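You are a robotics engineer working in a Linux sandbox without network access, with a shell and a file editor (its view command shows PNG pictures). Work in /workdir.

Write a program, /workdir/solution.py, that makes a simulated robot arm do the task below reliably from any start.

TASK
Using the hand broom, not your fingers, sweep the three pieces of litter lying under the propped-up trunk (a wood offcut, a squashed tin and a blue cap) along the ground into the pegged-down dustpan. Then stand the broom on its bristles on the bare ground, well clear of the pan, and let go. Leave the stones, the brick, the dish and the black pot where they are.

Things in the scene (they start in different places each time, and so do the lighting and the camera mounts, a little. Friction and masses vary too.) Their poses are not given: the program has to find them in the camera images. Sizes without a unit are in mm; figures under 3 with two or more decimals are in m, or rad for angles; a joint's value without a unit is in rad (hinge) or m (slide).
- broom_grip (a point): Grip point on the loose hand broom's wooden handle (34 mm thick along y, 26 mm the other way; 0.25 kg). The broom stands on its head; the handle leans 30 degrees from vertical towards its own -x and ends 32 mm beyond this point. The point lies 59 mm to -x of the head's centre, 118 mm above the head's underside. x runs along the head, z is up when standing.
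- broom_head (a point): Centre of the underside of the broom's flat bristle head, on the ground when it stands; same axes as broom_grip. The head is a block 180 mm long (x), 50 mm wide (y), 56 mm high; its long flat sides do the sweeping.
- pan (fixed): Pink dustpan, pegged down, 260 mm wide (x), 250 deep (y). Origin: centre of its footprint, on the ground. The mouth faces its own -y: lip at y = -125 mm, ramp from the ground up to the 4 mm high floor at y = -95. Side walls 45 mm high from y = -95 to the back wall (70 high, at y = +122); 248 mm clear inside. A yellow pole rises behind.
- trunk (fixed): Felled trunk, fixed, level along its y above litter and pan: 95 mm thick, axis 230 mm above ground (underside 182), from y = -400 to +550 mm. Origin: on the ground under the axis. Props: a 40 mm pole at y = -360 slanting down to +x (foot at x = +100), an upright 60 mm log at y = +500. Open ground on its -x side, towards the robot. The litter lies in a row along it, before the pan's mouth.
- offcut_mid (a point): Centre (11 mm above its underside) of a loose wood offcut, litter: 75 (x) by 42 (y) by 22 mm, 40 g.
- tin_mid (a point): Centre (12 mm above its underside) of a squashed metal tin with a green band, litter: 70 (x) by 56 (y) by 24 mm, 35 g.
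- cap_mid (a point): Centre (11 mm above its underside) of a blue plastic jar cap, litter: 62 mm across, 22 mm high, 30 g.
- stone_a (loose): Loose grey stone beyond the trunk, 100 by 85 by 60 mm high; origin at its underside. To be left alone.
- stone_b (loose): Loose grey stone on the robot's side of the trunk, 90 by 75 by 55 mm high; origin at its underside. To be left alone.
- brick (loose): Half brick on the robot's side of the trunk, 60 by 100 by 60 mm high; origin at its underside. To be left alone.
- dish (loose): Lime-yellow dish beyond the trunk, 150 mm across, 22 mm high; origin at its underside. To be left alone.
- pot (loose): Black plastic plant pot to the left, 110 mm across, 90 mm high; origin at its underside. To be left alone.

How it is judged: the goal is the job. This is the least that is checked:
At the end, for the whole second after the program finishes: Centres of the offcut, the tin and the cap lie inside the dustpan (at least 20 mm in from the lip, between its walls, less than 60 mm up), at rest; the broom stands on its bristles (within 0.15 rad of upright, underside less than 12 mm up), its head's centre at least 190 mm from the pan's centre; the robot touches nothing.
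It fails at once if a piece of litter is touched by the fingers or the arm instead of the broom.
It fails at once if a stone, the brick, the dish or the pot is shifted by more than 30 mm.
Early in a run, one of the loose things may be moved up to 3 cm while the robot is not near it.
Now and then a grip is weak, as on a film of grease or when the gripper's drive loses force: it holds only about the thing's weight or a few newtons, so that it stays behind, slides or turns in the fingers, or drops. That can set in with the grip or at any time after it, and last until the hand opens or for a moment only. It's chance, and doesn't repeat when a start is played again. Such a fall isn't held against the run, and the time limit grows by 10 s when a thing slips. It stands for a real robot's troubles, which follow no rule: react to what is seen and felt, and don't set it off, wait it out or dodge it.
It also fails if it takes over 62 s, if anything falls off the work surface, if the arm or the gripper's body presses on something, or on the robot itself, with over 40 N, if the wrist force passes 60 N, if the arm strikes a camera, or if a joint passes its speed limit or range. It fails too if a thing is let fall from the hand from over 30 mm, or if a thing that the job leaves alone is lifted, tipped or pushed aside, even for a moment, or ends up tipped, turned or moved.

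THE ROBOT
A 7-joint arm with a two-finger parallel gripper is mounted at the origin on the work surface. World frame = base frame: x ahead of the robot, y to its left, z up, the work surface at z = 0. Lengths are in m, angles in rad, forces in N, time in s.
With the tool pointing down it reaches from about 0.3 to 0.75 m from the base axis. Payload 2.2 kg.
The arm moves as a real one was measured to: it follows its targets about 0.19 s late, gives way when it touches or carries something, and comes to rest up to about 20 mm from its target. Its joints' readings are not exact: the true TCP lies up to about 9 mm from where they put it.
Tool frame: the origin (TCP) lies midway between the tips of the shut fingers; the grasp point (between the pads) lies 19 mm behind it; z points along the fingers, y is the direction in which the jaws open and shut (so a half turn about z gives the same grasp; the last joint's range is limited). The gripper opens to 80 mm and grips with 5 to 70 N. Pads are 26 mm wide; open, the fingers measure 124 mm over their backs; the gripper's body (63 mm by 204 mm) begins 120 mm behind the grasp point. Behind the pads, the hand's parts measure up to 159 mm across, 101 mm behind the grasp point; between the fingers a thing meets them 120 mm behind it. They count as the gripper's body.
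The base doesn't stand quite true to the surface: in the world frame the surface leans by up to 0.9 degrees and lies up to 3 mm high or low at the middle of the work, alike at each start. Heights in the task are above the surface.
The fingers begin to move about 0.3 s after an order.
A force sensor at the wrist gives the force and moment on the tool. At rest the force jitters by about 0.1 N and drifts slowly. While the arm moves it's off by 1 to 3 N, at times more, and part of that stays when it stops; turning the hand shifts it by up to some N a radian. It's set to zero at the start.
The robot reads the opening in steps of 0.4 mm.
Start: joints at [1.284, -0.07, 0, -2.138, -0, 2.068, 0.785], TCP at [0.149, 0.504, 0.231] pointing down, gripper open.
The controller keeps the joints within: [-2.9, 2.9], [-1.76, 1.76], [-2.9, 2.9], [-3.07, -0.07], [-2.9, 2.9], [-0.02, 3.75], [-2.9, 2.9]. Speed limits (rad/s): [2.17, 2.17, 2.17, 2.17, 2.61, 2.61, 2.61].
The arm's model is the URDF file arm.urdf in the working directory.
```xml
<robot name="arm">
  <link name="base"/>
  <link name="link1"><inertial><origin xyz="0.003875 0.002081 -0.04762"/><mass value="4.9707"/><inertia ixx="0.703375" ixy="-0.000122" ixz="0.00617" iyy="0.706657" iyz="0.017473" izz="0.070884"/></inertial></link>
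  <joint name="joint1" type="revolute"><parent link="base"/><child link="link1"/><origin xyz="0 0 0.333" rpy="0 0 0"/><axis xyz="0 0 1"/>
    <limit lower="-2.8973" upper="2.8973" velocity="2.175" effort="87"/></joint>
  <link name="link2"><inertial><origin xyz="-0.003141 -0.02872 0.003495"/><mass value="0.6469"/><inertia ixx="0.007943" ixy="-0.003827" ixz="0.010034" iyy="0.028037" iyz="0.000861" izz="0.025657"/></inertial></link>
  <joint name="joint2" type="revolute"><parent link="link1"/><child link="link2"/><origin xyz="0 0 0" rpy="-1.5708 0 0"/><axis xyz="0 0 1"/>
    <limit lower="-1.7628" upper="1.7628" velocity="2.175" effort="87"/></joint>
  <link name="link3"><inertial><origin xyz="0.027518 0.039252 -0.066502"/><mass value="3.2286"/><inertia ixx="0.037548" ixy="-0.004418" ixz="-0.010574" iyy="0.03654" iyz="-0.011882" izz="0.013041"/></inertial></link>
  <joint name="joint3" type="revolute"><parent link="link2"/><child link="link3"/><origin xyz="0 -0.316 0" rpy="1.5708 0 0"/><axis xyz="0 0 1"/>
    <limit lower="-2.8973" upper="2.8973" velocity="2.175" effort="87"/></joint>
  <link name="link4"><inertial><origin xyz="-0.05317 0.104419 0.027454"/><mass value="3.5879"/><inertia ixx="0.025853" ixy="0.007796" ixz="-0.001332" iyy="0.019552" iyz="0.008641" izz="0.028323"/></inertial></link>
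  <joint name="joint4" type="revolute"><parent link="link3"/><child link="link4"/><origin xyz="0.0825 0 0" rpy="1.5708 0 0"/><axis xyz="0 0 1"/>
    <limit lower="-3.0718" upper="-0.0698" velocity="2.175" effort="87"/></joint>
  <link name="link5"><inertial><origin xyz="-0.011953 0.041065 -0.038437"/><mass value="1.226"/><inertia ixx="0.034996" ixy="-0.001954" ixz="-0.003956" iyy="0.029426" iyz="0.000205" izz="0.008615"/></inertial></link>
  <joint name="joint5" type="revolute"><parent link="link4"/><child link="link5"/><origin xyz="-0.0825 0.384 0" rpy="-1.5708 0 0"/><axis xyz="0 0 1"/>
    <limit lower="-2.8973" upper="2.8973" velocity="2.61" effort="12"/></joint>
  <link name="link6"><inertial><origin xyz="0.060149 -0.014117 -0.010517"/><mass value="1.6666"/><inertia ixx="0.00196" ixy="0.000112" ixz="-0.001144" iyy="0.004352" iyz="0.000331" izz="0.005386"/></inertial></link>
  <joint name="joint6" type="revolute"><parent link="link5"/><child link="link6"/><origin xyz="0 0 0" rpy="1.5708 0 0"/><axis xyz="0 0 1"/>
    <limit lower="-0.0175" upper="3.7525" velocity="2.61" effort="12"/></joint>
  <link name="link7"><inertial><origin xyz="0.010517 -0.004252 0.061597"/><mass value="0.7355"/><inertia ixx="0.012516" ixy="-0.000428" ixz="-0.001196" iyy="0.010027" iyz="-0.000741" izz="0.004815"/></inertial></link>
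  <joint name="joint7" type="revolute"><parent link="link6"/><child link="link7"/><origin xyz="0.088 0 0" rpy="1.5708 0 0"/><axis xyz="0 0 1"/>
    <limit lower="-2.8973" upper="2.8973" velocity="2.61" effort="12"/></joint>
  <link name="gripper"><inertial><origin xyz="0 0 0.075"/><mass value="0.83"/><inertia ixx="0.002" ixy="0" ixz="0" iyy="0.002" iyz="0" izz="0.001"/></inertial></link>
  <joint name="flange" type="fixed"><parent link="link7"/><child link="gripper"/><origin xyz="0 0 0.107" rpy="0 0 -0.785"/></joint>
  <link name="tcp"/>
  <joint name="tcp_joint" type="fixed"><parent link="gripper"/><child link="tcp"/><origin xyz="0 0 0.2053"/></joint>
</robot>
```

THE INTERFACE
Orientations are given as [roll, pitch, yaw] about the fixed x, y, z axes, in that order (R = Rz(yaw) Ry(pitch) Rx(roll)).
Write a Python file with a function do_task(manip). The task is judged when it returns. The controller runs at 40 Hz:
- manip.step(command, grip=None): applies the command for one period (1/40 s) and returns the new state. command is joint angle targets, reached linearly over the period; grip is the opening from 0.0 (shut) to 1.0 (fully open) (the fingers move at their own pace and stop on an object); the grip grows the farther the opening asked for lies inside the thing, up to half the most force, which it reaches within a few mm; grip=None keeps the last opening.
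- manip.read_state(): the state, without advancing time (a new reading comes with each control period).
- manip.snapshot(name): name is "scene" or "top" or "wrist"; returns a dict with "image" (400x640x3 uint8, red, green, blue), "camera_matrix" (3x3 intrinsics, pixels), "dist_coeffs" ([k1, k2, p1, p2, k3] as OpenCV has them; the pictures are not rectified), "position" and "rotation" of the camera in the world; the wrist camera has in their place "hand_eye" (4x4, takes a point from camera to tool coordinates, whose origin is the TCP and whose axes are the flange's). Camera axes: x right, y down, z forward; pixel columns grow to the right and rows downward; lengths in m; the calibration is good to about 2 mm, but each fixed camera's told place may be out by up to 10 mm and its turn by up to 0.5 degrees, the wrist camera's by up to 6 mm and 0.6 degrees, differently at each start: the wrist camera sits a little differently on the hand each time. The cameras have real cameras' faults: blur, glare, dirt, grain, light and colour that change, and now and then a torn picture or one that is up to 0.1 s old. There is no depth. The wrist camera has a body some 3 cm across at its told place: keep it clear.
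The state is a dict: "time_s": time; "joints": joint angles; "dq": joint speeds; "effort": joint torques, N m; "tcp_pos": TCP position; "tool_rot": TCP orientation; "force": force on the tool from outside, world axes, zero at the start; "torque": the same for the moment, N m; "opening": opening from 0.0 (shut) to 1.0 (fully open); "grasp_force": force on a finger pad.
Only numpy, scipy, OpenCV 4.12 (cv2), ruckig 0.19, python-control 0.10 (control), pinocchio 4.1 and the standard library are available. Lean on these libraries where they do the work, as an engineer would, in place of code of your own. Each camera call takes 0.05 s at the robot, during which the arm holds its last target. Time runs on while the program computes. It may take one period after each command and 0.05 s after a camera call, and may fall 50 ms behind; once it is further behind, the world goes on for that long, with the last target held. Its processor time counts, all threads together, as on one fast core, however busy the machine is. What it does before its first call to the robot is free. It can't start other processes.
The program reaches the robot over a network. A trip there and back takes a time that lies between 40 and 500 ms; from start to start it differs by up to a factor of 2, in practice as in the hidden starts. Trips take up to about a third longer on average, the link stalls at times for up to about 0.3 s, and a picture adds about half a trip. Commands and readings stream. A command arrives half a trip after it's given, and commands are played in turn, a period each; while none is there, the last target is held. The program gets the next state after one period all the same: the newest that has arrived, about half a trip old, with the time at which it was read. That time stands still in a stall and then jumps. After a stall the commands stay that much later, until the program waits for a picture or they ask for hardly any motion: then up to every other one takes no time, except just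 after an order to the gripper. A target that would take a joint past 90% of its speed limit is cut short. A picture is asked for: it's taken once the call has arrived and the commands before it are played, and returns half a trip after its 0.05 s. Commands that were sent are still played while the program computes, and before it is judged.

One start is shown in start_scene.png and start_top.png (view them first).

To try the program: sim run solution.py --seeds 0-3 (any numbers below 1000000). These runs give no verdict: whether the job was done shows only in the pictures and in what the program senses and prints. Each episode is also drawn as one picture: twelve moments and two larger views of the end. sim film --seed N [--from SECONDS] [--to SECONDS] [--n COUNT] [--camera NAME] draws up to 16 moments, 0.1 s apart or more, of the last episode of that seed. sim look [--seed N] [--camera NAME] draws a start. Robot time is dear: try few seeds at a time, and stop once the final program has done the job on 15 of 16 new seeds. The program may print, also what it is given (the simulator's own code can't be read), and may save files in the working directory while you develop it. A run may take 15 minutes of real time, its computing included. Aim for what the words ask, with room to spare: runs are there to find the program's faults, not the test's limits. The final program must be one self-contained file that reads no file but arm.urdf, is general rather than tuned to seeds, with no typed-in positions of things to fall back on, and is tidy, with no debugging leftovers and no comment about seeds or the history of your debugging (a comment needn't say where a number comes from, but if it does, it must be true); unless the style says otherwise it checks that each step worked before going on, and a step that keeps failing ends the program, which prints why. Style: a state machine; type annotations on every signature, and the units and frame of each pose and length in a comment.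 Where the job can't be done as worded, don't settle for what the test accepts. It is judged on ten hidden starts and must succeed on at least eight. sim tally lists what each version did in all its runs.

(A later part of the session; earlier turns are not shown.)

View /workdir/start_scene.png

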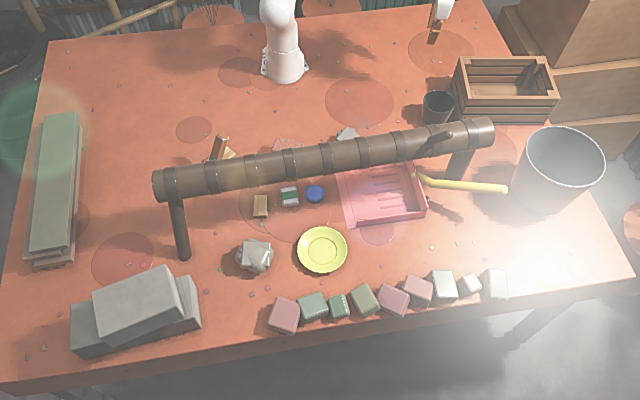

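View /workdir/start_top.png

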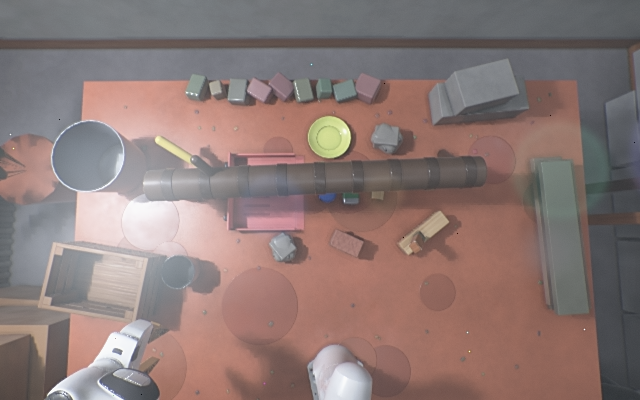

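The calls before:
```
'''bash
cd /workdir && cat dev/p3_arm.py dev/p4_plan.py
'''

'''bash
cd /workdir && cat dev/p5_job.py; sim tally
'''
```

```text

# ---------------------------------------------------------------- the arm

PERIOD = 0.025
# The arm's servo, fitted to its joint torques: springs and dampers at the joints and at the flange.
JOINT_SPRING = np.diag([40.0, 30.0, 50.0, 25.0, 35.0, 25.0, 10.0])      # N m/rad
JOINT_DAMPER = np.diag([4.0, 6.0, 5.0, 5.0, 3.0, 2.0, 1.0])             # N m s/rad
FLANGE_SPRING = np.diag([400.0] * 3 + [15.0] * 3)                       # N/m, N m/rad
FLANGE_DAMPER = np.diag([37.0] * 3 + [2.0] * 3)                         # N s/m, N m s/rad
JOINT_FRICTION = np.array([0.8, 0.95, 0.7, 1.0, 0.9, 0.55, 0.35])       # N m
HAND_EXTRA_WEIGHT = 4.2                     # N at the flange that the servo leaves uncompensated
BROOM_WEIGHT = 2.45                         # N
KNOCK_FORCE = 18.0                          # N at the wrist that stops any move


class Kinematics:
    """Forward and inverse kinematics of the tool, from the URDF model."""

    def __init__(self) -> None:
        urdf = Path("arm.urdf")
        self.model = pin.buildModelFromUrdf(str(urdf if urdf.exists() else Path(__file__).with_name("arm.urdf")))
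        self.data = self.model.createData()
        self.tcp, self.flange = self.model.getFrameId("tcp"), self.model.getFrameId("gripper")
        self.low, self.high = self.model.lowerPositionLimit.copy(), self.model.upperPositionLimit.copy()

    def tool(self, joints: Array) -> Array:
        """Transform from tool to world."""
        pin.framesForwardKinematics(self.model, self.data, joints)
        return self.data.oMf[self.tcp].homogeneous.copy()

    def jacobian(self, joints: Array, frame: int) -> Array:
        """A frame's 6x7 Jacobian, in world axes."""
        return pin.computeFrameJacobian(self.model, self.data, joints, frame, pin.LOCAL_WORLD_ALIGNED)

    def margin(self, joints: Array) -> float:
        """Least distance of the joints from their limits, rad."""
        return float(np.minimum(joints - self.low, self.high - joints).min())

    def solve(self, tool: Array, joints: Array, rounds: int, pull: float = 0.02) -> Array:
        """Joints near `joints` for a tool transform (to world), with the elbow up and off the limits."""
        for _ in range(rounds):
            jacobian = self.jacobian(joints, self.tcp)
            inverse = jacobian.T @ np.linalg.inv(jacobian @ jacobian.T + 1e-5 * np.eye(6))
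            wish = 3 * (np.clip(joints, self.low + 0.3, self.high - 0.3) - joints)
            wish[2] -= joints[2]
            change = inverse @ pose_error(tool, self.tool(joints)) + pull * (wish - inverse @ jacobian @ wish)
            joints = joints + change / max(1.0, abs(change).max() / 0.3)
        return joints

    def solve_afresh(self, tool: Array) -> Array:
        """Joints for a tool transform (to world), starting from a hand-down posture that faces it."""
        bearing = np.arctan2(tool[1, 3], tool[0, 3])
        twist = (np.pi / 4 + bearing - flat(tool)[2]) % (2 * np.pi)
        return max((self.solve(tool, np.array([bearing, -0.3, 0, -2.2, 0, 1.9, last]), 25, 0.2)
                    for last in (twist, twist - 2 * np.pi)), key=self.margin)

    def trace(self, joints: Array, goals: Sequence[Array]) -> Array:
        """Joint path (n, 7) from `joints` that takes the tool in lines through `goals` (to world)."""
        path = [joints]
        for frame in straight(self.tool(joints), goals):
            path.append(self.solve(frame, path[-1], 2))
        return np.array(path)


def pose_error(goal: Array, actual: Array) -> Array:
    """Shift (m) and turn (rotation vector, rad) from one transform to another, in world axes."""
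    return np.r_[goal[:3, 3] - actual[:3, 3], pin.log3(goal[:3, :3] @ actual[:3, :3].T)]


def straight(start: Array, goals: Sequence[Array], step: float = 0.005) -> list[Array]:
    """Transforms along straight lines from `start` through `goals`, about `step` m apart."""
    frames = []
    for a, b in itertools.pairwise([start, *goals]):
        change = pose_error(b, a)
        count = int(max(np.linalg.norm(change[:3]), 0.2 * np.linalg.norm(change[3:])) / step) + 1
        for share in np.arange(1, count + 1) / count:
            frames.append(pin.SE3(pin.exp3(share * change[3:]) @ a[:3, :3], a[:3, 3] + share * change[:3]).homogeneous)
    return frames


class Arm:
    """Moves the tool along lines, making up for the servo's lag, friction and sag."""

    def __init__(self, manip: Any) -> None:
        self.kin = Kinematics()
        self.manip = manip
        self.state: dict[str, Any] = manip.read_state()
        self.target = np.array(self.state["joints"], float)                 # rad, where the joints should be
        self.trail: deque[Array] = deque([self.target] * 2, maxlen=28)      # the latest targets
        self.wrenches: deque[Array] = deque([np.zeros(6)], maxlen=6)        # the latest readings, N, N m, world
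        self.trim = np.zeros(7)                                             # rad, integral of the error
        self.load = 0.0                                                     # N, weight in the hand
        self.weakest = 0.0                                                  # N, least pad force since shutting
        self.opening = 1.0                                                  # share of fully open, as ordered

    @property
    def time(self) -> float:
        """Time of the latest reading, s."""
        return float(self.state["time_s"])

    @property
    def tool(self) -> Array:
        """The measured transform from tool to world."""
        return self.kin.tool(np.asarray(self.state["joints"], float))

    @property
    def aim(self) -> Array:
        """The transform from tool to world that the arm is asked to hold."""
        return self.kin.tool(self.target)

    @property
    def force(self) -> Array:
        """The smoothed force on the tool, N, world."""
        return np.mean(self.wrenches, axis=0)[:3]

    @property
    def moment(self) -> Array:
        """The smoothed moment on the tool, N m, world."""
        return np.mean(self.wrenches, axis=0)[3:]

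    def _off_trail(self) -> Array:
        """Joint error (rad) from the nearest of the latest targets, which leaves the link's delay out."""
        trail = np.array(self.trail)
        legs, errors = np.diff(trail, axis=0), trail[:-1] - self.state["joints"]
        shares = np.clip(-(errors * legs).sum(axis=1) / ((legs ** 2).sum(axis=1) + 1e-12), 0, 1)
        errors = errors + shares[:, None] * legs
        return errors[(errors ** 2).sum(axis=1).argmin()]

    def _step(self, joints: Array, speeds: Array, accelerations: Array, trimming: bool) -> None:
        """Command one period: the target (rad), offset by what the servo's springs must supply."""
        kin = self.kin
        flange = kin.jacobian(joints, kin.flange)
        torque = ((JOINT_DAMPER + flange.T @ FLANGE_DAMPER @ flange) @ speeds
                  + pin.crba(kin.model, kin.data, joints) @ accelerations
                  + JOINT_FRICTION * np.tanh(speeds / 0.012)
                  + HAND_EXTRA_WEIGHT * flange[2] + self.load * kin.jacobian(joints, kin.tcp)[2])
        offset = np.linalg.solve(JOINT_SPRING + flange.T @ FLANGE_SPRING @ flange, torque)
        if trimming:
            self.trim = np.clip(self.trim + 1.5 * PERIOD * np.clip(self._off_trail(), -0.015, 0.015), -0.04, 0.04)
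        self.target = joints
        self.trail.append(joints)
        self.state = self.manip.step(np.clip(joints + offset + self.trim, kin.low + 0.02, kin.high - 0.02),
                                     self.opening)
        self.wrenches.append(np.r_[self.state["force"], self.state["torque"]])
        self.weakest = min(self.weakest, self.state["grasp_force"])

    def hold(self, seconds: float, trimming: bool = False) -> None:
        """Keep the present target for this long."""
        for _ in range(round(seconds / PERIOD)):
            self._step(self.target, np.zeros(7), np.zeros(7), trimming)

    def settle(self, trimming: bool = True) -> None:
        """Wait until the arm has come to rest."""
        self.hold(0.15, trimming)
        for _ in range(24):
            if abs(self.state["dq"]).max() < 0.02 and abs(self.target - self.state["joints"]).max() < 0.04:
                return
            self.hold(0.05, trimming)

    def set_fingers(self, opening: float) -> None:
        """Order an opening (share of fully open) and wait until the fingers have got there or stopped."""
        self.opening = opening
        self.hold(0.6)
        for _ in range(14):
            last, since = self.state["opening"], self.time
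            self.hold(0.1)
            gripping = opening < 0.5 and self.state["grasp_force"] > 1.0 and self.time > since
            if abs(self.state["opening"] - opening) < 0.1 or (gripping and abs(self.state["opening"] - last) < 0.01):
                break
        self.weakest = self.state["grasp_force"]

    def yield_here(self) -> None:
        """Take the measured joints for the target, so that the arm stops pressing."""
        self.target = np.array(self.state["joints"], float)
        self.trail.extend([self.target] * self.trail.maxlen)

    def follow(self, path: Array, speed: float, until: Callable[[], bool] | None = None,
               trimming: bool = True) -> bool:
        """Follow a joint path (n, 7) with the TCP at up to `speed` m/s. True if `until` cut it short."""
        if min(self.kin.margin(joints) for joints in path) < 0.03:
            raise StepFailed("the move would take a joint to its limit")
        places = np.array([self.kin.tool(joints)[:3, 3] for joints in path])
        durations = np.maximum(np.linalg.norm(np.diff(places, axis=0), axis=1) / speed,
                               (abs(np.diff(path, axis=0)) / self.kin.model.velocityLimit).max(axis=1)
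                               / min(0.7, 3 * speed))
        times = np.r_[0, np.cumsum(durations + 1e-6)]
        ramp = int(np.clip(5 + 45 * speed, 5, 19)) | 1        # periods over which the speed builds up
        ticks = np.arange(-(ramp // 2 + 3), times[-1] / PERIOD + ramp // 2 + 4) * PERIOD
        targets = np.column_stack([np.interp(ticks, times, column) for column in path.T])
        for width in (ramp, 7):
            targets = uniform_filter1d(targets, width, axis=0, mode="nearest")
        speeds = np.gradient(targets, PERIOD, axis=0)
        for sample in zip(targets, speeds, np.gradient(speeds, PERIOD, axis=0)):
            self._step(*sample, trimming)
            if np.linalg.norm(self.force) > KNOCK_FORCE:
                self.yield_here()
                self.hold(0.4)
                raise StepFailed("the hand ran into something")
            if until is not None and until():
                return True
        return False

    def move(self, goals: Sequence[Array], speed: float, until: Callable[[], bool] | None = None,
             trimming: bool = True) -> bool:
        """Move the tool in lines through `goals` (tool to world); otherwise as `follow`."""
        path = self.kin.trace(self.target, goals)
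        if np.linalg.norm(pose_error(goals[-1], self.kin.tool(path[-1]))) > 0.005:
            raise StepFailed("the goal is out of reach")
        return self.follow(path, speed, until, trimming)

    def view(self, camera: str, count: int = 3) -> View:
        """A picture merged from `count` shots; the arm should be at rest."""
        shots = [self.manip.snapshot(camera) for _ in range(count)]
        self.state = self.manip.read_state()
        return View(shots, self.tool if camera == "wrist" else None)


# ---------------------------------------------------------------- grips and room to move

GRASP_DEPTH = 0.019                         # the pads' centre lies this far behind the TCP
LINE_UP = 0.08                              # m short of the grip, where the fingertips are clear of the handle


def grip_transform(back: Array, jaws: Array, along: float) -> Array:
    """Tool to broom frame, for a hand that lies towards `back` and shuts along `jaws` (unit vectors,
    broom frame) on the handle, `along` m beyond the grip point."""
    frame = np.eye(4)
    frame[:3, :3] = np.column_stack([np.cross(jaws, -back), jaws, -back])
    frame[:3, 3] = handle_point(along, 0.0, 0.0) - GRASP_DEPTH * back
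    return frame


def side_grip(lean: float, camera_side: float) -> Array:
    """Tool to broom frame, for a hand turned a quarter about the handle. It leans by `lean` rad to the
    broom's -y, with its camera to the broom's +y (`camera_side` 1) or -y (-1)."""
    back = np.cos(lean) * HANDLE_AXIS - [0.0, np.sin(lean), 0.0]
    return grip_transform(back, camera_side * np.cross([0.0, 1.0, 0.0], HANDLE_AXIS), 0.003)


# Leaning 25 degrees keeps the hand off the trunk and the wrist off its singularity while sweeping.
SWEEP_GRIP = grip_transform(np.array([-np.sin(0.436), 0.0, np.cos(0.436)]), np.array([0.0, -1.0, 0.0]), 0.003)
# For fetching a broom that stands too near the trunk for the sweeping grip.
FETCH_GRIPS = (side_grip(0.05, 1.0), side_grip(0.14, -1.0), side_grip(0.28, -1.0), side_grip(0.2, 1.0),
               side_grip(0.4, -1.0), side_grip(0.0, -1.0))


def backed_off(tool: Array, distance: float) -> Array:
    """A tool transform drawn back along the fingers by `distance` m."""
    return tool @ transform((0, 0, 0), -distance)


def box_points(half_x: float, half_y: float, z_range: Sequence[float]) -> Array:
    """Points that fill a box about the z axis, m."""
    return grid(np.linspace(-half_x, half_x, 3), np.linspace(-half_y, half_y, 7), np.linspace(*z_range, 4))


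# The open hand, m, tool frame: fingertips, fingers, their carriers, body, wrist and camera.
HAND_POINTS = np.concatenate([
    box_points(0.013, 0.050, (-0.04, 0.0)), box_points(0.013, 0.062, (-0.12, -0.04)),
    box_points(0.020, 0.080, (-0.139, -0.12)), box_points(0.032, 0.102, (-0.205, -0.139)),
    box_points(0.050, 0.050, (-0.32, -0.205)), box_points(0.02, 0.02, (-0.205, -0.165)) + [0.074, -0.011, 0.0]])


def trunk_gap(tools: Sequence[Array], trunk: Array) -> float:
    """Least gap (m) between the trunk (flat pose, world) and the hand at these transforms (to world)."""
    to_trunk = np.linalg.inv(transform(trunk, TRUNK_HEIGHT))
    points = np.concatenate([apply(to_trunk @ tool, HAND_POINTS) for tool in tools])
    radial = np.hypot(points[:, 0], points[:, 2]) - TRUNK_RADIUS
    axial = TRUNK_ENDS[0] - points[:, 1]
    return float(np.where(axial > 0, np.hypot(np.maximum(radial, 0), axial), radial).min())


def approach(broom: Array, grip: Array) -> list[Array]:
    """Tool transforms (to world) for taking a broom at a flat pose (world): look, line up, grip."""
    tool = transform(broom) @ grip
    return [backed_off(transform(compose(broom, (0.04, 0, 0))) @ grip, 0.19), backed_off(tool, LINE_UP), tool]


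def grip_fits(kin: Kinematics, places: Sequence[Array], grip: Array, trunk: Array, gap: float) -> bool:
    """Whether the arm can take the broom at the first of `places` with this grip and leave it at the last,
    staying `gap` m clear of the trunk; the flat poses are in the world frame."""
    look, *rest = approach(places[0], grip)
    for place in places[1:]:
        rest += approach(place, grip)[::-1]
    return (trunk_gap(straight(look, rest, 0.02), trunk) >= gap
            and min(map(kin.margin, kin.trace(kin.solve_afresh(look), rest))) > 0.08)


def roomy_place(kin: Kinematics, broom: Array, grip: Array, trunk: Array) -> Array | None:
    """The nearest flat pose (world) to which this grip can fetch the broom for the sweeping grip to fit easily."""
    shifts = grid(-np.arange(0.0, 0.16, 0.015), [0.0], [0.0, 0.2, 0.4, 0.6])
    for shift in sorted(shifts, key=lambda s: 0.08 * s[2] - s[0]):
        place = compose(trunk, relative(trunk, broom) + shift)
        if grip_fits(kin, [place], SWEEP_GRIP, trunk, 0.04) and grip_fits(kin, [broom, place], grip, trunk, 0.005):
            return place
    return None


def swing(kin: Kinematics, start: Array, goal: Array, trunk: Array) -> Array:
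    """Joint path (n, 7) between two postures, arched up and back as far as the trunk demands."""
    shares = np.linspace(0, 1, 40)[:, None]
    ends = trunk_gap([kin.tool(start), kin.tool(goal)], trunk)
    options = []
    for arch in (0.0, 0.1, 0.2, 0.3, 0.45):
        path = start + shares * (goal - start) - arch * np.sin(np.pi * shares) * np.eye(7)[1]
        tools = [kin.tool(joints) for joints in path]
        heights = [tool[2, 3] for tool in tools]
        if min(heights) > min(heights[0], heights[-1]) - 0.015 and min(map(kin.margin, path)) > 0.05:
            options.append((min(trunk_gap(tools, trunk), 0.08, 0.9 * ends), path))
    gap, path = max(options, key=lambda option: option[0], default=(-1.0, None))
    if gap < min(0.03, 0.6 * ends):
        raise StepFailed("there is no way past the trunk")
    return path


LANE_MARGIN = 0.022                         # m to keep between the head and the things to be left alone


def lane(ys: Array, wanted: float, pan: Array, obstacles: Sequence[Array]) -> Array:
    """The x for the head's centre at each y, as near `wanted` as the room allows; m, trunk frame.

    `pan` is a flat pose and `obstacles` are discs (x, y, radius), all in the trunk's frame."""
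    funnel = 0.4 * np.maximum(pan[1] + PAN_FLOOR_Y - HEAD_HALF[1] - 0.01 - ys, 0)
    play = PAN_HALF_INSIDE - HEAD_HALF[0] - 0.014 + funnel
    middle = pan[0] - np.tan(pan[2]) * PAN_FLOOR_Y
    low, high = np.maximum(middle - play, -0.08), np.minimum(middle + play, 0.012)     # beyond, the trunk is near
    for x, y, radius in obstacles:
        reach = radius + LANE_MARGIN
        keep = HEAD_HALF[0] + reach - np.maximum(abs(ys - y) - HEAD_HALF[1], 0) ** 2 / (4 * reach)
        low, high = (low, np.minimum(high, x - keep)) if x > 0 else (np.maximum(low, x + keep), high)
    if (low - high).max() / 2 > LANE_MARGIN - 0.005:
        raise StepFailed("the lane is too narrow for the broom")
    return np.where(low <= high, np.minimum(np.maximum(wanted, low), high), (low + high) / 2)


def in_pan(centre: Array, pan: Array) -> bool:
    """Whether a piece's centre (x, y) lies well inside the pan (flat pose); m, trunk frame."""
    x, y, _ = relative(pan, (*centre, 0.0))
    return bool(abs(x) < PAN_HALF_INSIDE - 0.01 and PAN_LIP_Y + 0.035 < y < PAN_BACK_Y)
```

```text

# ---------------------------------------------------------------- the job

TIME_LIMIT = 62.0                           # s
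SLIP_GRACE = 10.0                           # s more after a slip
MAX_FAILURES = 4                            # of any one state
TRUNK_MARGIN = 0.02                         # m to keep between the hand and the trunk
CARRY_HEIGHT = 0.012                        # m, the head's underside above the ground
SWEEP_HEIGHT = 0.008                        # m: over the pan's floor, yet low on the litter
PORCH = np.array([-0.085, -0.28, -0.15])    # flat pose, trunk frame, in which the head turns clear of the prop
ENTRY_X = -0.05                             # m, trunk frame, until the lane has been looked at closely
PUSH_DEPTH = -0.078                         # m, pan frame: y of the head's face at the end of the sweep
PAUSE_DEPTH = -0.18                         # m, pan frame: y of the head's face at the look on the way
FIRM_GRIP = 30.0                            # N on a pad; a sound grip gives 35


class Slipped(StepFailed):
    """The broom has moved in the fingers."""


class Blocked(StepFailed):
    """The broom has met something that does not give way."""


class State(Enum):
    """The steps of the job; each is the method of `Job` with that name."""
    SURVEY = auto()
    LOOK = auto()
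    GRIP = auto()
    FETCH = auto()
    ENTER = auto()
    GAUGE = auto()
    SWEEP = auto()
    WITHDRAW = auto()
    INSPECT = auto()
    PARK = auto()
    RELEASE = auto()
    DONE = auto()


class Job:
    """The state machine. Each state checks its own work and returns the next state or raises StepFailed."""

    def __init__(self, manip: Any) -> None:
        self.arm = Arm(manip)
        self.failures: Counter[State] = Counter()
        self.deadline = TIME_LIMIT                  # s
        self.trunk = np.zeros(3)                    # flat pose, world as the arm has it
        self.seen_trunk: dict[str, Array] = {}      # flat pose, world as each fixed camera has it
        self.pan = np.zeros(3)                      # flat pose, trunk frame
        self.far: list[Array] = []                  # discs (x, y, radius), m, trunk frame, beyond the lane
        self.near: list[Array] = []                 # the same on the robot's side
        self.litter: dict[str, Array] = {}          # centres (x, y) of the pieces last seen, m, trunk frame
        self.broom = np.zeros(3)                    # flat pose in which it last stood, world
        self.place = np.zeros(3)                    # flat pose to which it is being fetched, world
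        self.hold = SWEEP_GRIP                      # tool to broom frame, of the grip in use
        self.gap = TRUNK_MARGIN                     # m from the trunk that this grip was chosen to keep
        self.holding = False
        self.slipped = False                        # whether the grip just lost is simply to be taken again
        self.empty = 0.0                            # N m, `sag` just before the fingers shut
        self.hanging = 0.0                          # N m, `sag` with the broom hanging as it was gripped
        self.profiles: list[Array] = []             # the handle's looks just after it was gripped
        self.ground = 0.0                           # m, world z of the ground as the held broom feels it
        self.entry_y = 0.0                          # m, trunk frame: where the head comes in behind the litter
        self.track: list[Array] = []                # (x, y) that the head has swept through, m, trunk frame
        self.errand = State.ENTER                   # what to go on with once the broom is in the sweeping grip
        self.sweeps = 0
        self.remark = ""                            # why the litter is not known to be in the pan

    def run(self) -> None:
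        """Run the states until the job is done or one of them keeps failing."""
        state = State.SURVEY
        while state is not State.DONE:
            try:
                note('>',state.name)
                state = getattr(self, state.name.lower())()
            except StepFailed as failure:
                print(f"{self.arm.time:.1f} s: {state.name} failed: {failure}")
                self.failures[state] += 1
                if self.failures[state] >= MAX_FAILURES:
                    return self.give_up(f"{state.name} keeps failing ({failure})")
                self.slipped = isinstance(failure, Slipped)
                self.deadline += SLIP_GRACE * self.slipped
                state = state if state in (State.SURVEY, State.LOOK) else State.RELEASE
            if state is not State.DONE and self.arm.time > self.deadline:
                return self.give_up(f"the time ran out before {state.name}")
        print(f"Not done: {self.remark}." if self.remark else "Done: the litter is in the pan and the broom stands.")

    def give_up(self, reason: str) -> None:
        """Say why the job ends here, and leave the broom on the ground."""
        print(f"Giving up: {reason}.")
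        if self.holding:
            with contextlib.suppress(StepFailed):
                self.let_go()

    # ------------------------------------------------------------ the held broom

    @property
    def held(self) -> Array:
        """Transform from the held broom to the world, as measured."""
        return self.arm.tool @ np.linalg.inv(self.hold)

    @property
    def head(self) -> Array:
        """The held broom's flat pose in the trunk's frame."""
        return relative(self.trunk, flat(self.held))

    @property
    def sag(self) -> float:
        """The moment on the wrist about the broom's y axis, N m; it falls when the ground bears the broom."""
        return float(self.arm.moment @ self.held[:3, 1])

    @property
    def parked(self) -> bool:
        """Whether the sweeping is over and the broom was last stood far from the pan."""
        return self.errand is State.PARK and self.pan[1] - relative(self.trunk, self.broom)[1] > 0.35

    def tool_at(self, pose: Sequence[float], height: float) -> Array:
        """Tool to world, with the held broom at a flat pose (trunk frame), `height` m above the ground."""
        return transform(compose(self.trunk, pose), self.ground + height) @ self.hold

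    def gripped(self) -> bool:
        """Whether the fingers press firmly on something as thick as the handle."""
        thickness = 2 * HANDLE_HALF[1 if self.hold is SWEEP_GRIP else 0]
        return abs(0.08 * self.arm.state["opening"] - thickness) < 0.005 and self.arm.state["grasp_force"] > FIRM_GRIP / 2

    def load_changed(self, sag: float) -> bool:
        """Whether `sag` has left this earlier value (N m); less is enough once the grip has been weak."""
        return abs(self.sag - sag) > (0.25 if self.arm.weakest > FIRM_GRIP else 0.15)

    def check_hold(self) -> None:
        """Raise Slipped unless the fingers, the load and the wrist picture show the broom as it was gripped."""
        if not self.gripped():
            raise Slipped("the fingers have lost their grip")
        if self.load_changed(self.hanging):
            raise Slipped("the broom has sunk to the ground")
        if all(has_slipped(self.profiles, handle_profiles(self.arm.view("wrist", count), self.held, self.trunk))
               for count in (1, 3)):
            raise Slipped("the handle has moved in the fingers")

    def carry(self, poses: Sequence[Sequence[float]], height: float, speed: float) -> bool:
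        """Carry the broom through flat poses (trunk frame), `height` m up, and check that it is still held.

        False if it stopped short because the load felt different or something was in the way."""
        arm = self.arm
        sag, force = self.sag, arm.force

        def feels_wrong() -> bool:
            """Whether the grip, the broom's moment about the wrist or the sideways force has changed."""
            return not self.gripped() or self.load_changed(sag) or np.linalg.norm((arm.force - force)[:2]) > 6.0

        stopped = arm.move([self.tool_at(pose, height) for pose in poses], speed, feels_wrong)
        arm.settle()
        blocked = stopped and np.linalg.norm((arm.force - force)[:2]) > 4.0
        if blocked:
            arm.yield_here()
            arm.hold(0.3)
        self.check_hold()
        if blocked:
            raise Blocked("something is in the broom's way")
        return not stopped

    def touch_down(self, depth: float) -> bool:
        """Lower the broom until the ground bears it, but no more than `depth` m below where that is expected."""
        arm = self.arm
        hanging, goal = arm.force[2], arm.aim
        goal[2, 3] += self.ground - depth - (goal @ np.linalg.inv(self.hold))[2, 3]
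        arm.move([goal], 0.022, lambda: arm.force[2] - hanging > BROOM_WEIGHT, trimming=False)
        arm.settle(trimming=False)
        borne = arm.force[2] - hanging > 0.8 * BROOM_WEIGHT
        arm.yield_here()
        return bool(borne)

    def lift(self, height: float) -> None:
        """Raise the standing broom by `height` m and check that it came along."""
        self.arm.move([transform(flat(self.held), self.ground + height) @ self.hold], 0.05, trimming=False)
        self.arm.settle()
        self.hanging = self.sag
        if self.hanging - self.empty < 0.2:
            raise Slipped("the hand does not bear the broom's weight")
        self.check_hold()

    def let_go(self) -> None:
        """Stand the broom where it is and open the fingers."""
        if self.holding:
            self.touch_down(0.008)
            self.broom = flat(self.held)
        self.holding, self.arm.load = False, 0.0
        self.arm.set_fingers(1.0)

    def see_litter(self, scene: View, top: View | None = None) -> None:
        """Update the litter from the scene camera, and from the top camera where the trunk hides it from that."""
        broom, obstacles = self.head if self.holding else None, self.far + self.near
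        found = find_litter(scene, self.seen_trunk["scene"], self.pan, obstacles, broom)
        note('litter',*[f'{k} {v[0]} {v[1]:.2f}' for k,v in found.items()])
        sure = {name: np.r_[centre, 0.03] for name, (centre, score) in found.items() if score > 0.45}
        if top is not None and len(sure) < len(LITTER):
            from_top = find_litter(top, self.seen_trunk["top"], self.pan, [*obstacles, *sure.values()], broom)
            note('   top',from_top)
            found |= {name: (centre, score) for name, (centre, score) in from_top.items()
                      if name not in sure and centre[0] < -0.05 and score > 0.5}
        self.litter = {name: centre for name, (centre, score) in found.items() if score > 0.25}

    # ------------------------------------------------------------ states

    def survey(self) -> State:
        """Find the trunk, the pan, the litter and the broom with the fixed cameras."""
        top, scene = self.arm.view("top"), self.arm.view("scene")
        (from_top, top_score), (from_scene, scene_score) = find_trunk([top, scene])
        if min(top_score, scene_score) < 0.25:
            raise StepFailed("the trunk is not in sight")
        self.seen_trunk = {"top": from_top, "scene": from_scene}
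        self.trunk = (from_top + from_scene) / 2
        self.pan, pan_score = find_pan(scene, from_scene)
        if pan_score < 0.25:
            self.pan, pan_score = find_pan(top, from_top)
        if pan_score < 0.25:
            raise StepFailed("the pan is not in sight")
        broom, broom_score = find_broom(top, from_top)
        if broom_score < 0.25:
            raise StepFailed("the broom is not in sight")
        self.broom = compose(self.trunk, relative(from_top, broom))
        self.far = far_obstacles(scene, from_scene)
        self.see_litter(scene)
        behind_prop = PROP_Y + 0.085
        self.entry_y = behind_prop if len(self.litter) < len(LITTER) else max(
            behind_prop, min(y for _, y in self.litter.values()) - 0.115)
        note('survey',from_top,top_score,from_scene,scene_score,'pan',self.pan,pan_score,'broom',self.broom,relative(from_top, broom),broom_score)
        return State.LOOK

    def choose_grip(self) -> Array:
        """The sweeping grip if it fits where the broom stands, or else a grip for fetching it."""
        kin = self.arm.kin
        for gap in (TRUNK_MARGIN, TRUNK_MARGIN / 3):
            self.gap = gap
            if grip_fits(kin, [self.broom], SWEEP_GRIP, self.trunk, gap):
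                return SWEEP_GRIP
            for grip in sorted(FETCH_GRIPS, key=lambda grip: grip is not self.hold):
                if self.errand is State.ENTER and grip_fits(kin, [self.broom], grip, self.trunk, gap):
                    place = roomy_place(kin, self.broom, grip, self.trunk)
                    if place is not None:
                        self.place = place
                        return grip
        raise StepFailed("no grip fits where the broom stands")

    def see_broom(self, reach: float, turns: Sequence[float] = (0.0,)) -> View:
        """Measure the standing broom's pose with the wrist camera, up to `reach` m from where it should be.

        It may also be turned by one of `turns`, rad."""
        guesses = [self.broom + [0, 0, turn] for turn in turns]
        for count in (1, 3):
            view = self.arm.view("wrist", count)
            broom, score = find_broom_closely(view, guesses, self.trunk, reach)
            note('see broom',broom,broom-self.broom,score)
            if score > 0.28:
                self.broom = broom
                return view
        raise StepFailed("the broom is not seen standing")

    def go_over_broom(self, tolerance: float) -> None:
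        """Choose a grip and bring the open hand within `tolerance` (m and rad) of its place for looking."""
        arm, self.hold = self.arm, self.choose_grip()
        look = approach(self.broom, self.hold)[0]
        if np.linalg.norm(pose_error(look, arm.aim)) > tolerance:
            arm.follow(swing(arm.kin, arm.target, arm.kin.solve_afresh(look), self.trunk), 0.55)
            arm.settle()
        note('grip',[self.hold is g for g in (SWEEP_GRIP,*FETCH_GRIPS)].index(True),trunk_gap([transform(self.broom)@self.hold],self.trunk))

    def look(self) -> State:
        """Look at the broom from above. That ends the job if it stands where it may stay."""
        reach = 0.12 if self.failures[State.LOOK] else 0.06
        if self.parked:
            self.see_broom(reach)
            return State.DONE
        self.go_over_broom(0.03)
        view = self.see_broom(reach, (0.0, np.pi) if self.errand is State.ENTER else (0.0,))
        if self.errand is State.ENTER:
            trunk, score = find_trunk_closely(view, self.trunk, self.arm.tool)
            note('trunk closely',relative(self.trunk,trunk),score)
            if score > 0.2:
                self.trunk = trunk
        self.go_over_broom(0.2)
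        return State.GRIP

    def grip(self) -> State:
        """Line up, look again, shut the fingers on the handle and lift the broom."""
        arm = self.arm
        line_up = approach(self.broom, self.hold)[1]
        if np.linalg.norm(pose_error(line_up, arm.aim)) > 0.03:
            arm.move([line_up], 0.25)
            arm.settle()
        self.see_broom(0.04)
        if trunk_gap([transform(self.broom) @ self.hold], self.trunk) < self.gap / 2:
            raise StepFailed("the broom has come too near the trunk for this grip")
        resting = arm.force
        if arm.move(approach(self.broom, self.hold)[1:], 0.12, lambda: np.linalg.norm(arm.force - resting) > 6.0):
            raise StepFailed("the fingers met something on the way to the handle")
        arm.hold(0.1, trimming=True)
        self.empty = self.sag
        arm.set_fingers(0.0)
        note('shut',arm.state['opening']*80,arm.state['grasp_force'],self.held[2,3])
        if not self.gripped():
            raise Slipped("the fingers have no firm grip on the handle")
        self.holding, self.ground = True, self.held[2, 3]
        self.profiles = handle_profiles(arm.view("wrist"), self.held, self.trunk)
        arm.load = BROOM_WEIGHT
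        self.lift(SWEEP_HEIGHT if self.errand is State.SWEEP else CARRY_HEIGHT)
        return self.errand if self.hold is SWEEP_GRIP else State.FETCH

    def fetch(self) -> State:
        """Carry the broom away from the trunk, to where the sweeping grip fits."""
        return State.RELEASE if self.carry([relative(self.trunk, self.place)], CARRY_HEIGHT, 0.16) else State.FETCH

    def enter(self) -> State:
        """Turn the broom square to the trunk and bring it under the trunk, behind the litter."""
        turned = abs(self.head[2]) < abs(PORCH[2]) + 0.05 and self.head[1] > PORCH[1] - 0.02
        poses = ([] if turned else [PORCH]) + [(ENTRY_X, self.entry_y, 0.0)]
        return State.GAUGE if self.carry(poses, CARRY_HEIGHT, 0.16) else State.ENTER

    def gauge(self) -> State:
        """Feel the ground's height, match the scene camera to the arm by the broom, and see what flanks the lane."""
        if not self.touch_down(0.018):
            raise Slipped("the broom did not bear on the ground")
        note('ground',self.held[2,3],self.ground)
        self.ground = self.held[2, 3]
        scene, trunk = self.arm.view("scene"), self.seen_trunk["scene"]
        toe, score = find_toe(scene, compose(trunk, self.head), trunk)
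        note('toe',relative(trunk, toe)-self.head,score,self.head)
        if score > 0.2:
            self.trunk = compose(self.trunk, (*(self.head - relative(trunk, toe))[:2], 0.0))
        self.far = far_obstacles(scene, trunk)
        self.near = near_obstacles(self.arm.view("top", 1), self.seen_trunk["top"])
        note('obstacles',self.far,self.near)
        self.see_litter(scene)
        self.errand = State.SWEEP
        self.lift(SWEEP_HEIGHT)
        return State.SWEEP

    def sweep(self) -> State:
        """Push the litter on by one stroke, then see how it lies."""
        y = self.head[1]
        pause, last = (self.pan[1] + face - HEAD_HALF[1] for face in (PAUSE_DEPTH, PUSH_DEPTH))
        ahead = np.array([centre for centre in self.litter.values()
                          if centre[1] > y and not in_pan(centre, self.pan)]).reshape(-1, 2)
        end = pause if pause > max(y + 0.06, min(ahead[:, 1], default=y)) else last
        middle = (ahead[:, 0].min() + ahead[:, 0].max()) / 2 if len(ahead) else self.pan[0]
        if len(self.litter) < len(LITTER):      # the trunk hides the robot's side of the lane
            middle = min(middle, self.pan[0] - 0.005)

        ys = np.linspace(y, max(end, y + 0.001), 20)
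        xs = lane(ys, middle, self.pan, self.far + self.near)
        poses = [(*place, 0.0) for place in zip(xs, ys)]
        if end == pause:                        # draw back, to see the litter and to shift without dragging it
            poses.append((np.interp(end - 0.03, ys, xs), end - 0.03, 0.0))
        note('stroke',self.head,xs[::4],xs[-1],end)
        try:
            arrived = self.carry(poses, SWEEP_HEIGHT, 0.11)
        except Blocked:
            arrived, end = True, last
        finally:
            self.track = [place for place in self.track if place[1] < y] + list(np.c_[xs, ys])
        if arrived and end == last:
            self.errand = State.WITHDRAW
        else:
            self.see_litter(self.arm.view("scene"))
        return self.errand

    def withdraw(self) -> State:
        """Go back along the swept track, out of the pan."""
        xs, ys = np.array(self.track).T
        back = np.linspace(self.head[1], self.entry_y, 20)
        poses = [(*place, 0.0) for place in zip(np.interp(back, ys, xs), back)]
        return State.INSPECT if self.carry(poses, CARRY_HEIGHT, 0.18) else State.WITHDRAW

    def inspect(self) -> State:
        """See whether all the litter lies in the pan, and sweep again if not and time allows."""
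        self.see_litter(self.arm.view("scene"), self.arm.view("top"))
        unseen = [piece.name for piece in LITTER if piece.name not in self.litter]
        outside = [name for name, centre in self.litter.items() if not in_pan(centre, self.pan)]
        self.remark = "; ".join([f"the {name} is not well inside the pan" for name in outside]
                                + [f"the {name} cannot be seen" for name in unseen])
        self.sweeps += 1
        if self.sweeps < (3 if outside else 2 if unseen else 0) and self.arm.time < self.deadline - 18:
            self.errand = State.SWEEP
        else:
            self.errand = State.PARK
        return self.errand

    def park(self) -> State:
        """Carry the broom to the bare ground beside the trunk, far from the pan."""
        return State.RELEASE if self.carry([PORCH], CARRY_HEIGHT, 0.12) else State.PARK

    def release(self) -> State:
        """Stand the broom, open the fingers and draw them off the handle."""
        arm = self.arm
        self.let_go()
        if arm.state["opening"] < 0.8:
            raise StepFailed("the fingers did not open")
        depth = (self.ground + backed_off(self.hold, LINE_UP)[2, 3] - arm.aim[2, 3]) / -self.hold[2, 2]
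        arm.move([backed_off(arm.aim, max(depth, 0.0))], 0.2)
        arm.settle()
        again, self.slipped = self.slipped and not self.parked, False
        return State.GRIP if again else State.LOOK


def do_task(manip: Any) -> None:
    """Sweep the litter into the pan and stand the broom."""
    Job(manip).run()
version 1, dev/probe0.py: 1 runs, on seeds 0; peak wrist force 0 N, highest fall 0 mm, largest shift of a thing to be left alone 0 mm
version 2, dev/probe1.py: 5 runs, on seeds 2,9,11-12,24; peak wrist force 3 N, highest fall 0 mm, largest shift of a thing to be left alone 0 mm
version 3, dev/try.py: 1 runs, on seeds 1; peak wrist force 4 N, highest fall 0 mm, largest shift of a thing to be left alone 0 mm
version 4, dev/try.py: 3 runs, on seeds 0,2,12; peak wrist force 4 N, highest fall 0 mm, largest shift of a thing to be left alone 0 mm
version 5, dev/try.py: 3 runs, on seeds 0,2,12; peak wrist force 3 N, highest fall 0 mm, largest shift of a thing to be left alone 0 mm
version 6, dev/try.py: 5 runs, on seeds 0,9,11,27,38; peak wrist force 4 N, highest fall 0 mm, largest shift of a thing to be left alone 0 mm
version 7, dev/inj1.py: 1 runs, on seeds 27; peak wrist force 5 N, highest fall 0 mm, largest shift of a thing to be left alone 0 mm
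version 8, dev/inj2.py: 1 runs, on seeds 3; peak wrist force 4 N, highest fall 2 mm, largest shift of a thing to be left alone 0 mm
version 9, dev/inj3.py: 1 runs, on seeds 8; peak wrist force 4 N, highest fall 2 mm, largest shift of a thing to be left alone 0 mm
version 10, dev/try.py: 6 runs, on seeds 100-105; peak wrist force 4 N, highest fall 0 mm, largest shift of a thing to be left alone 0 mm
The program as it stands hasn't run.
```

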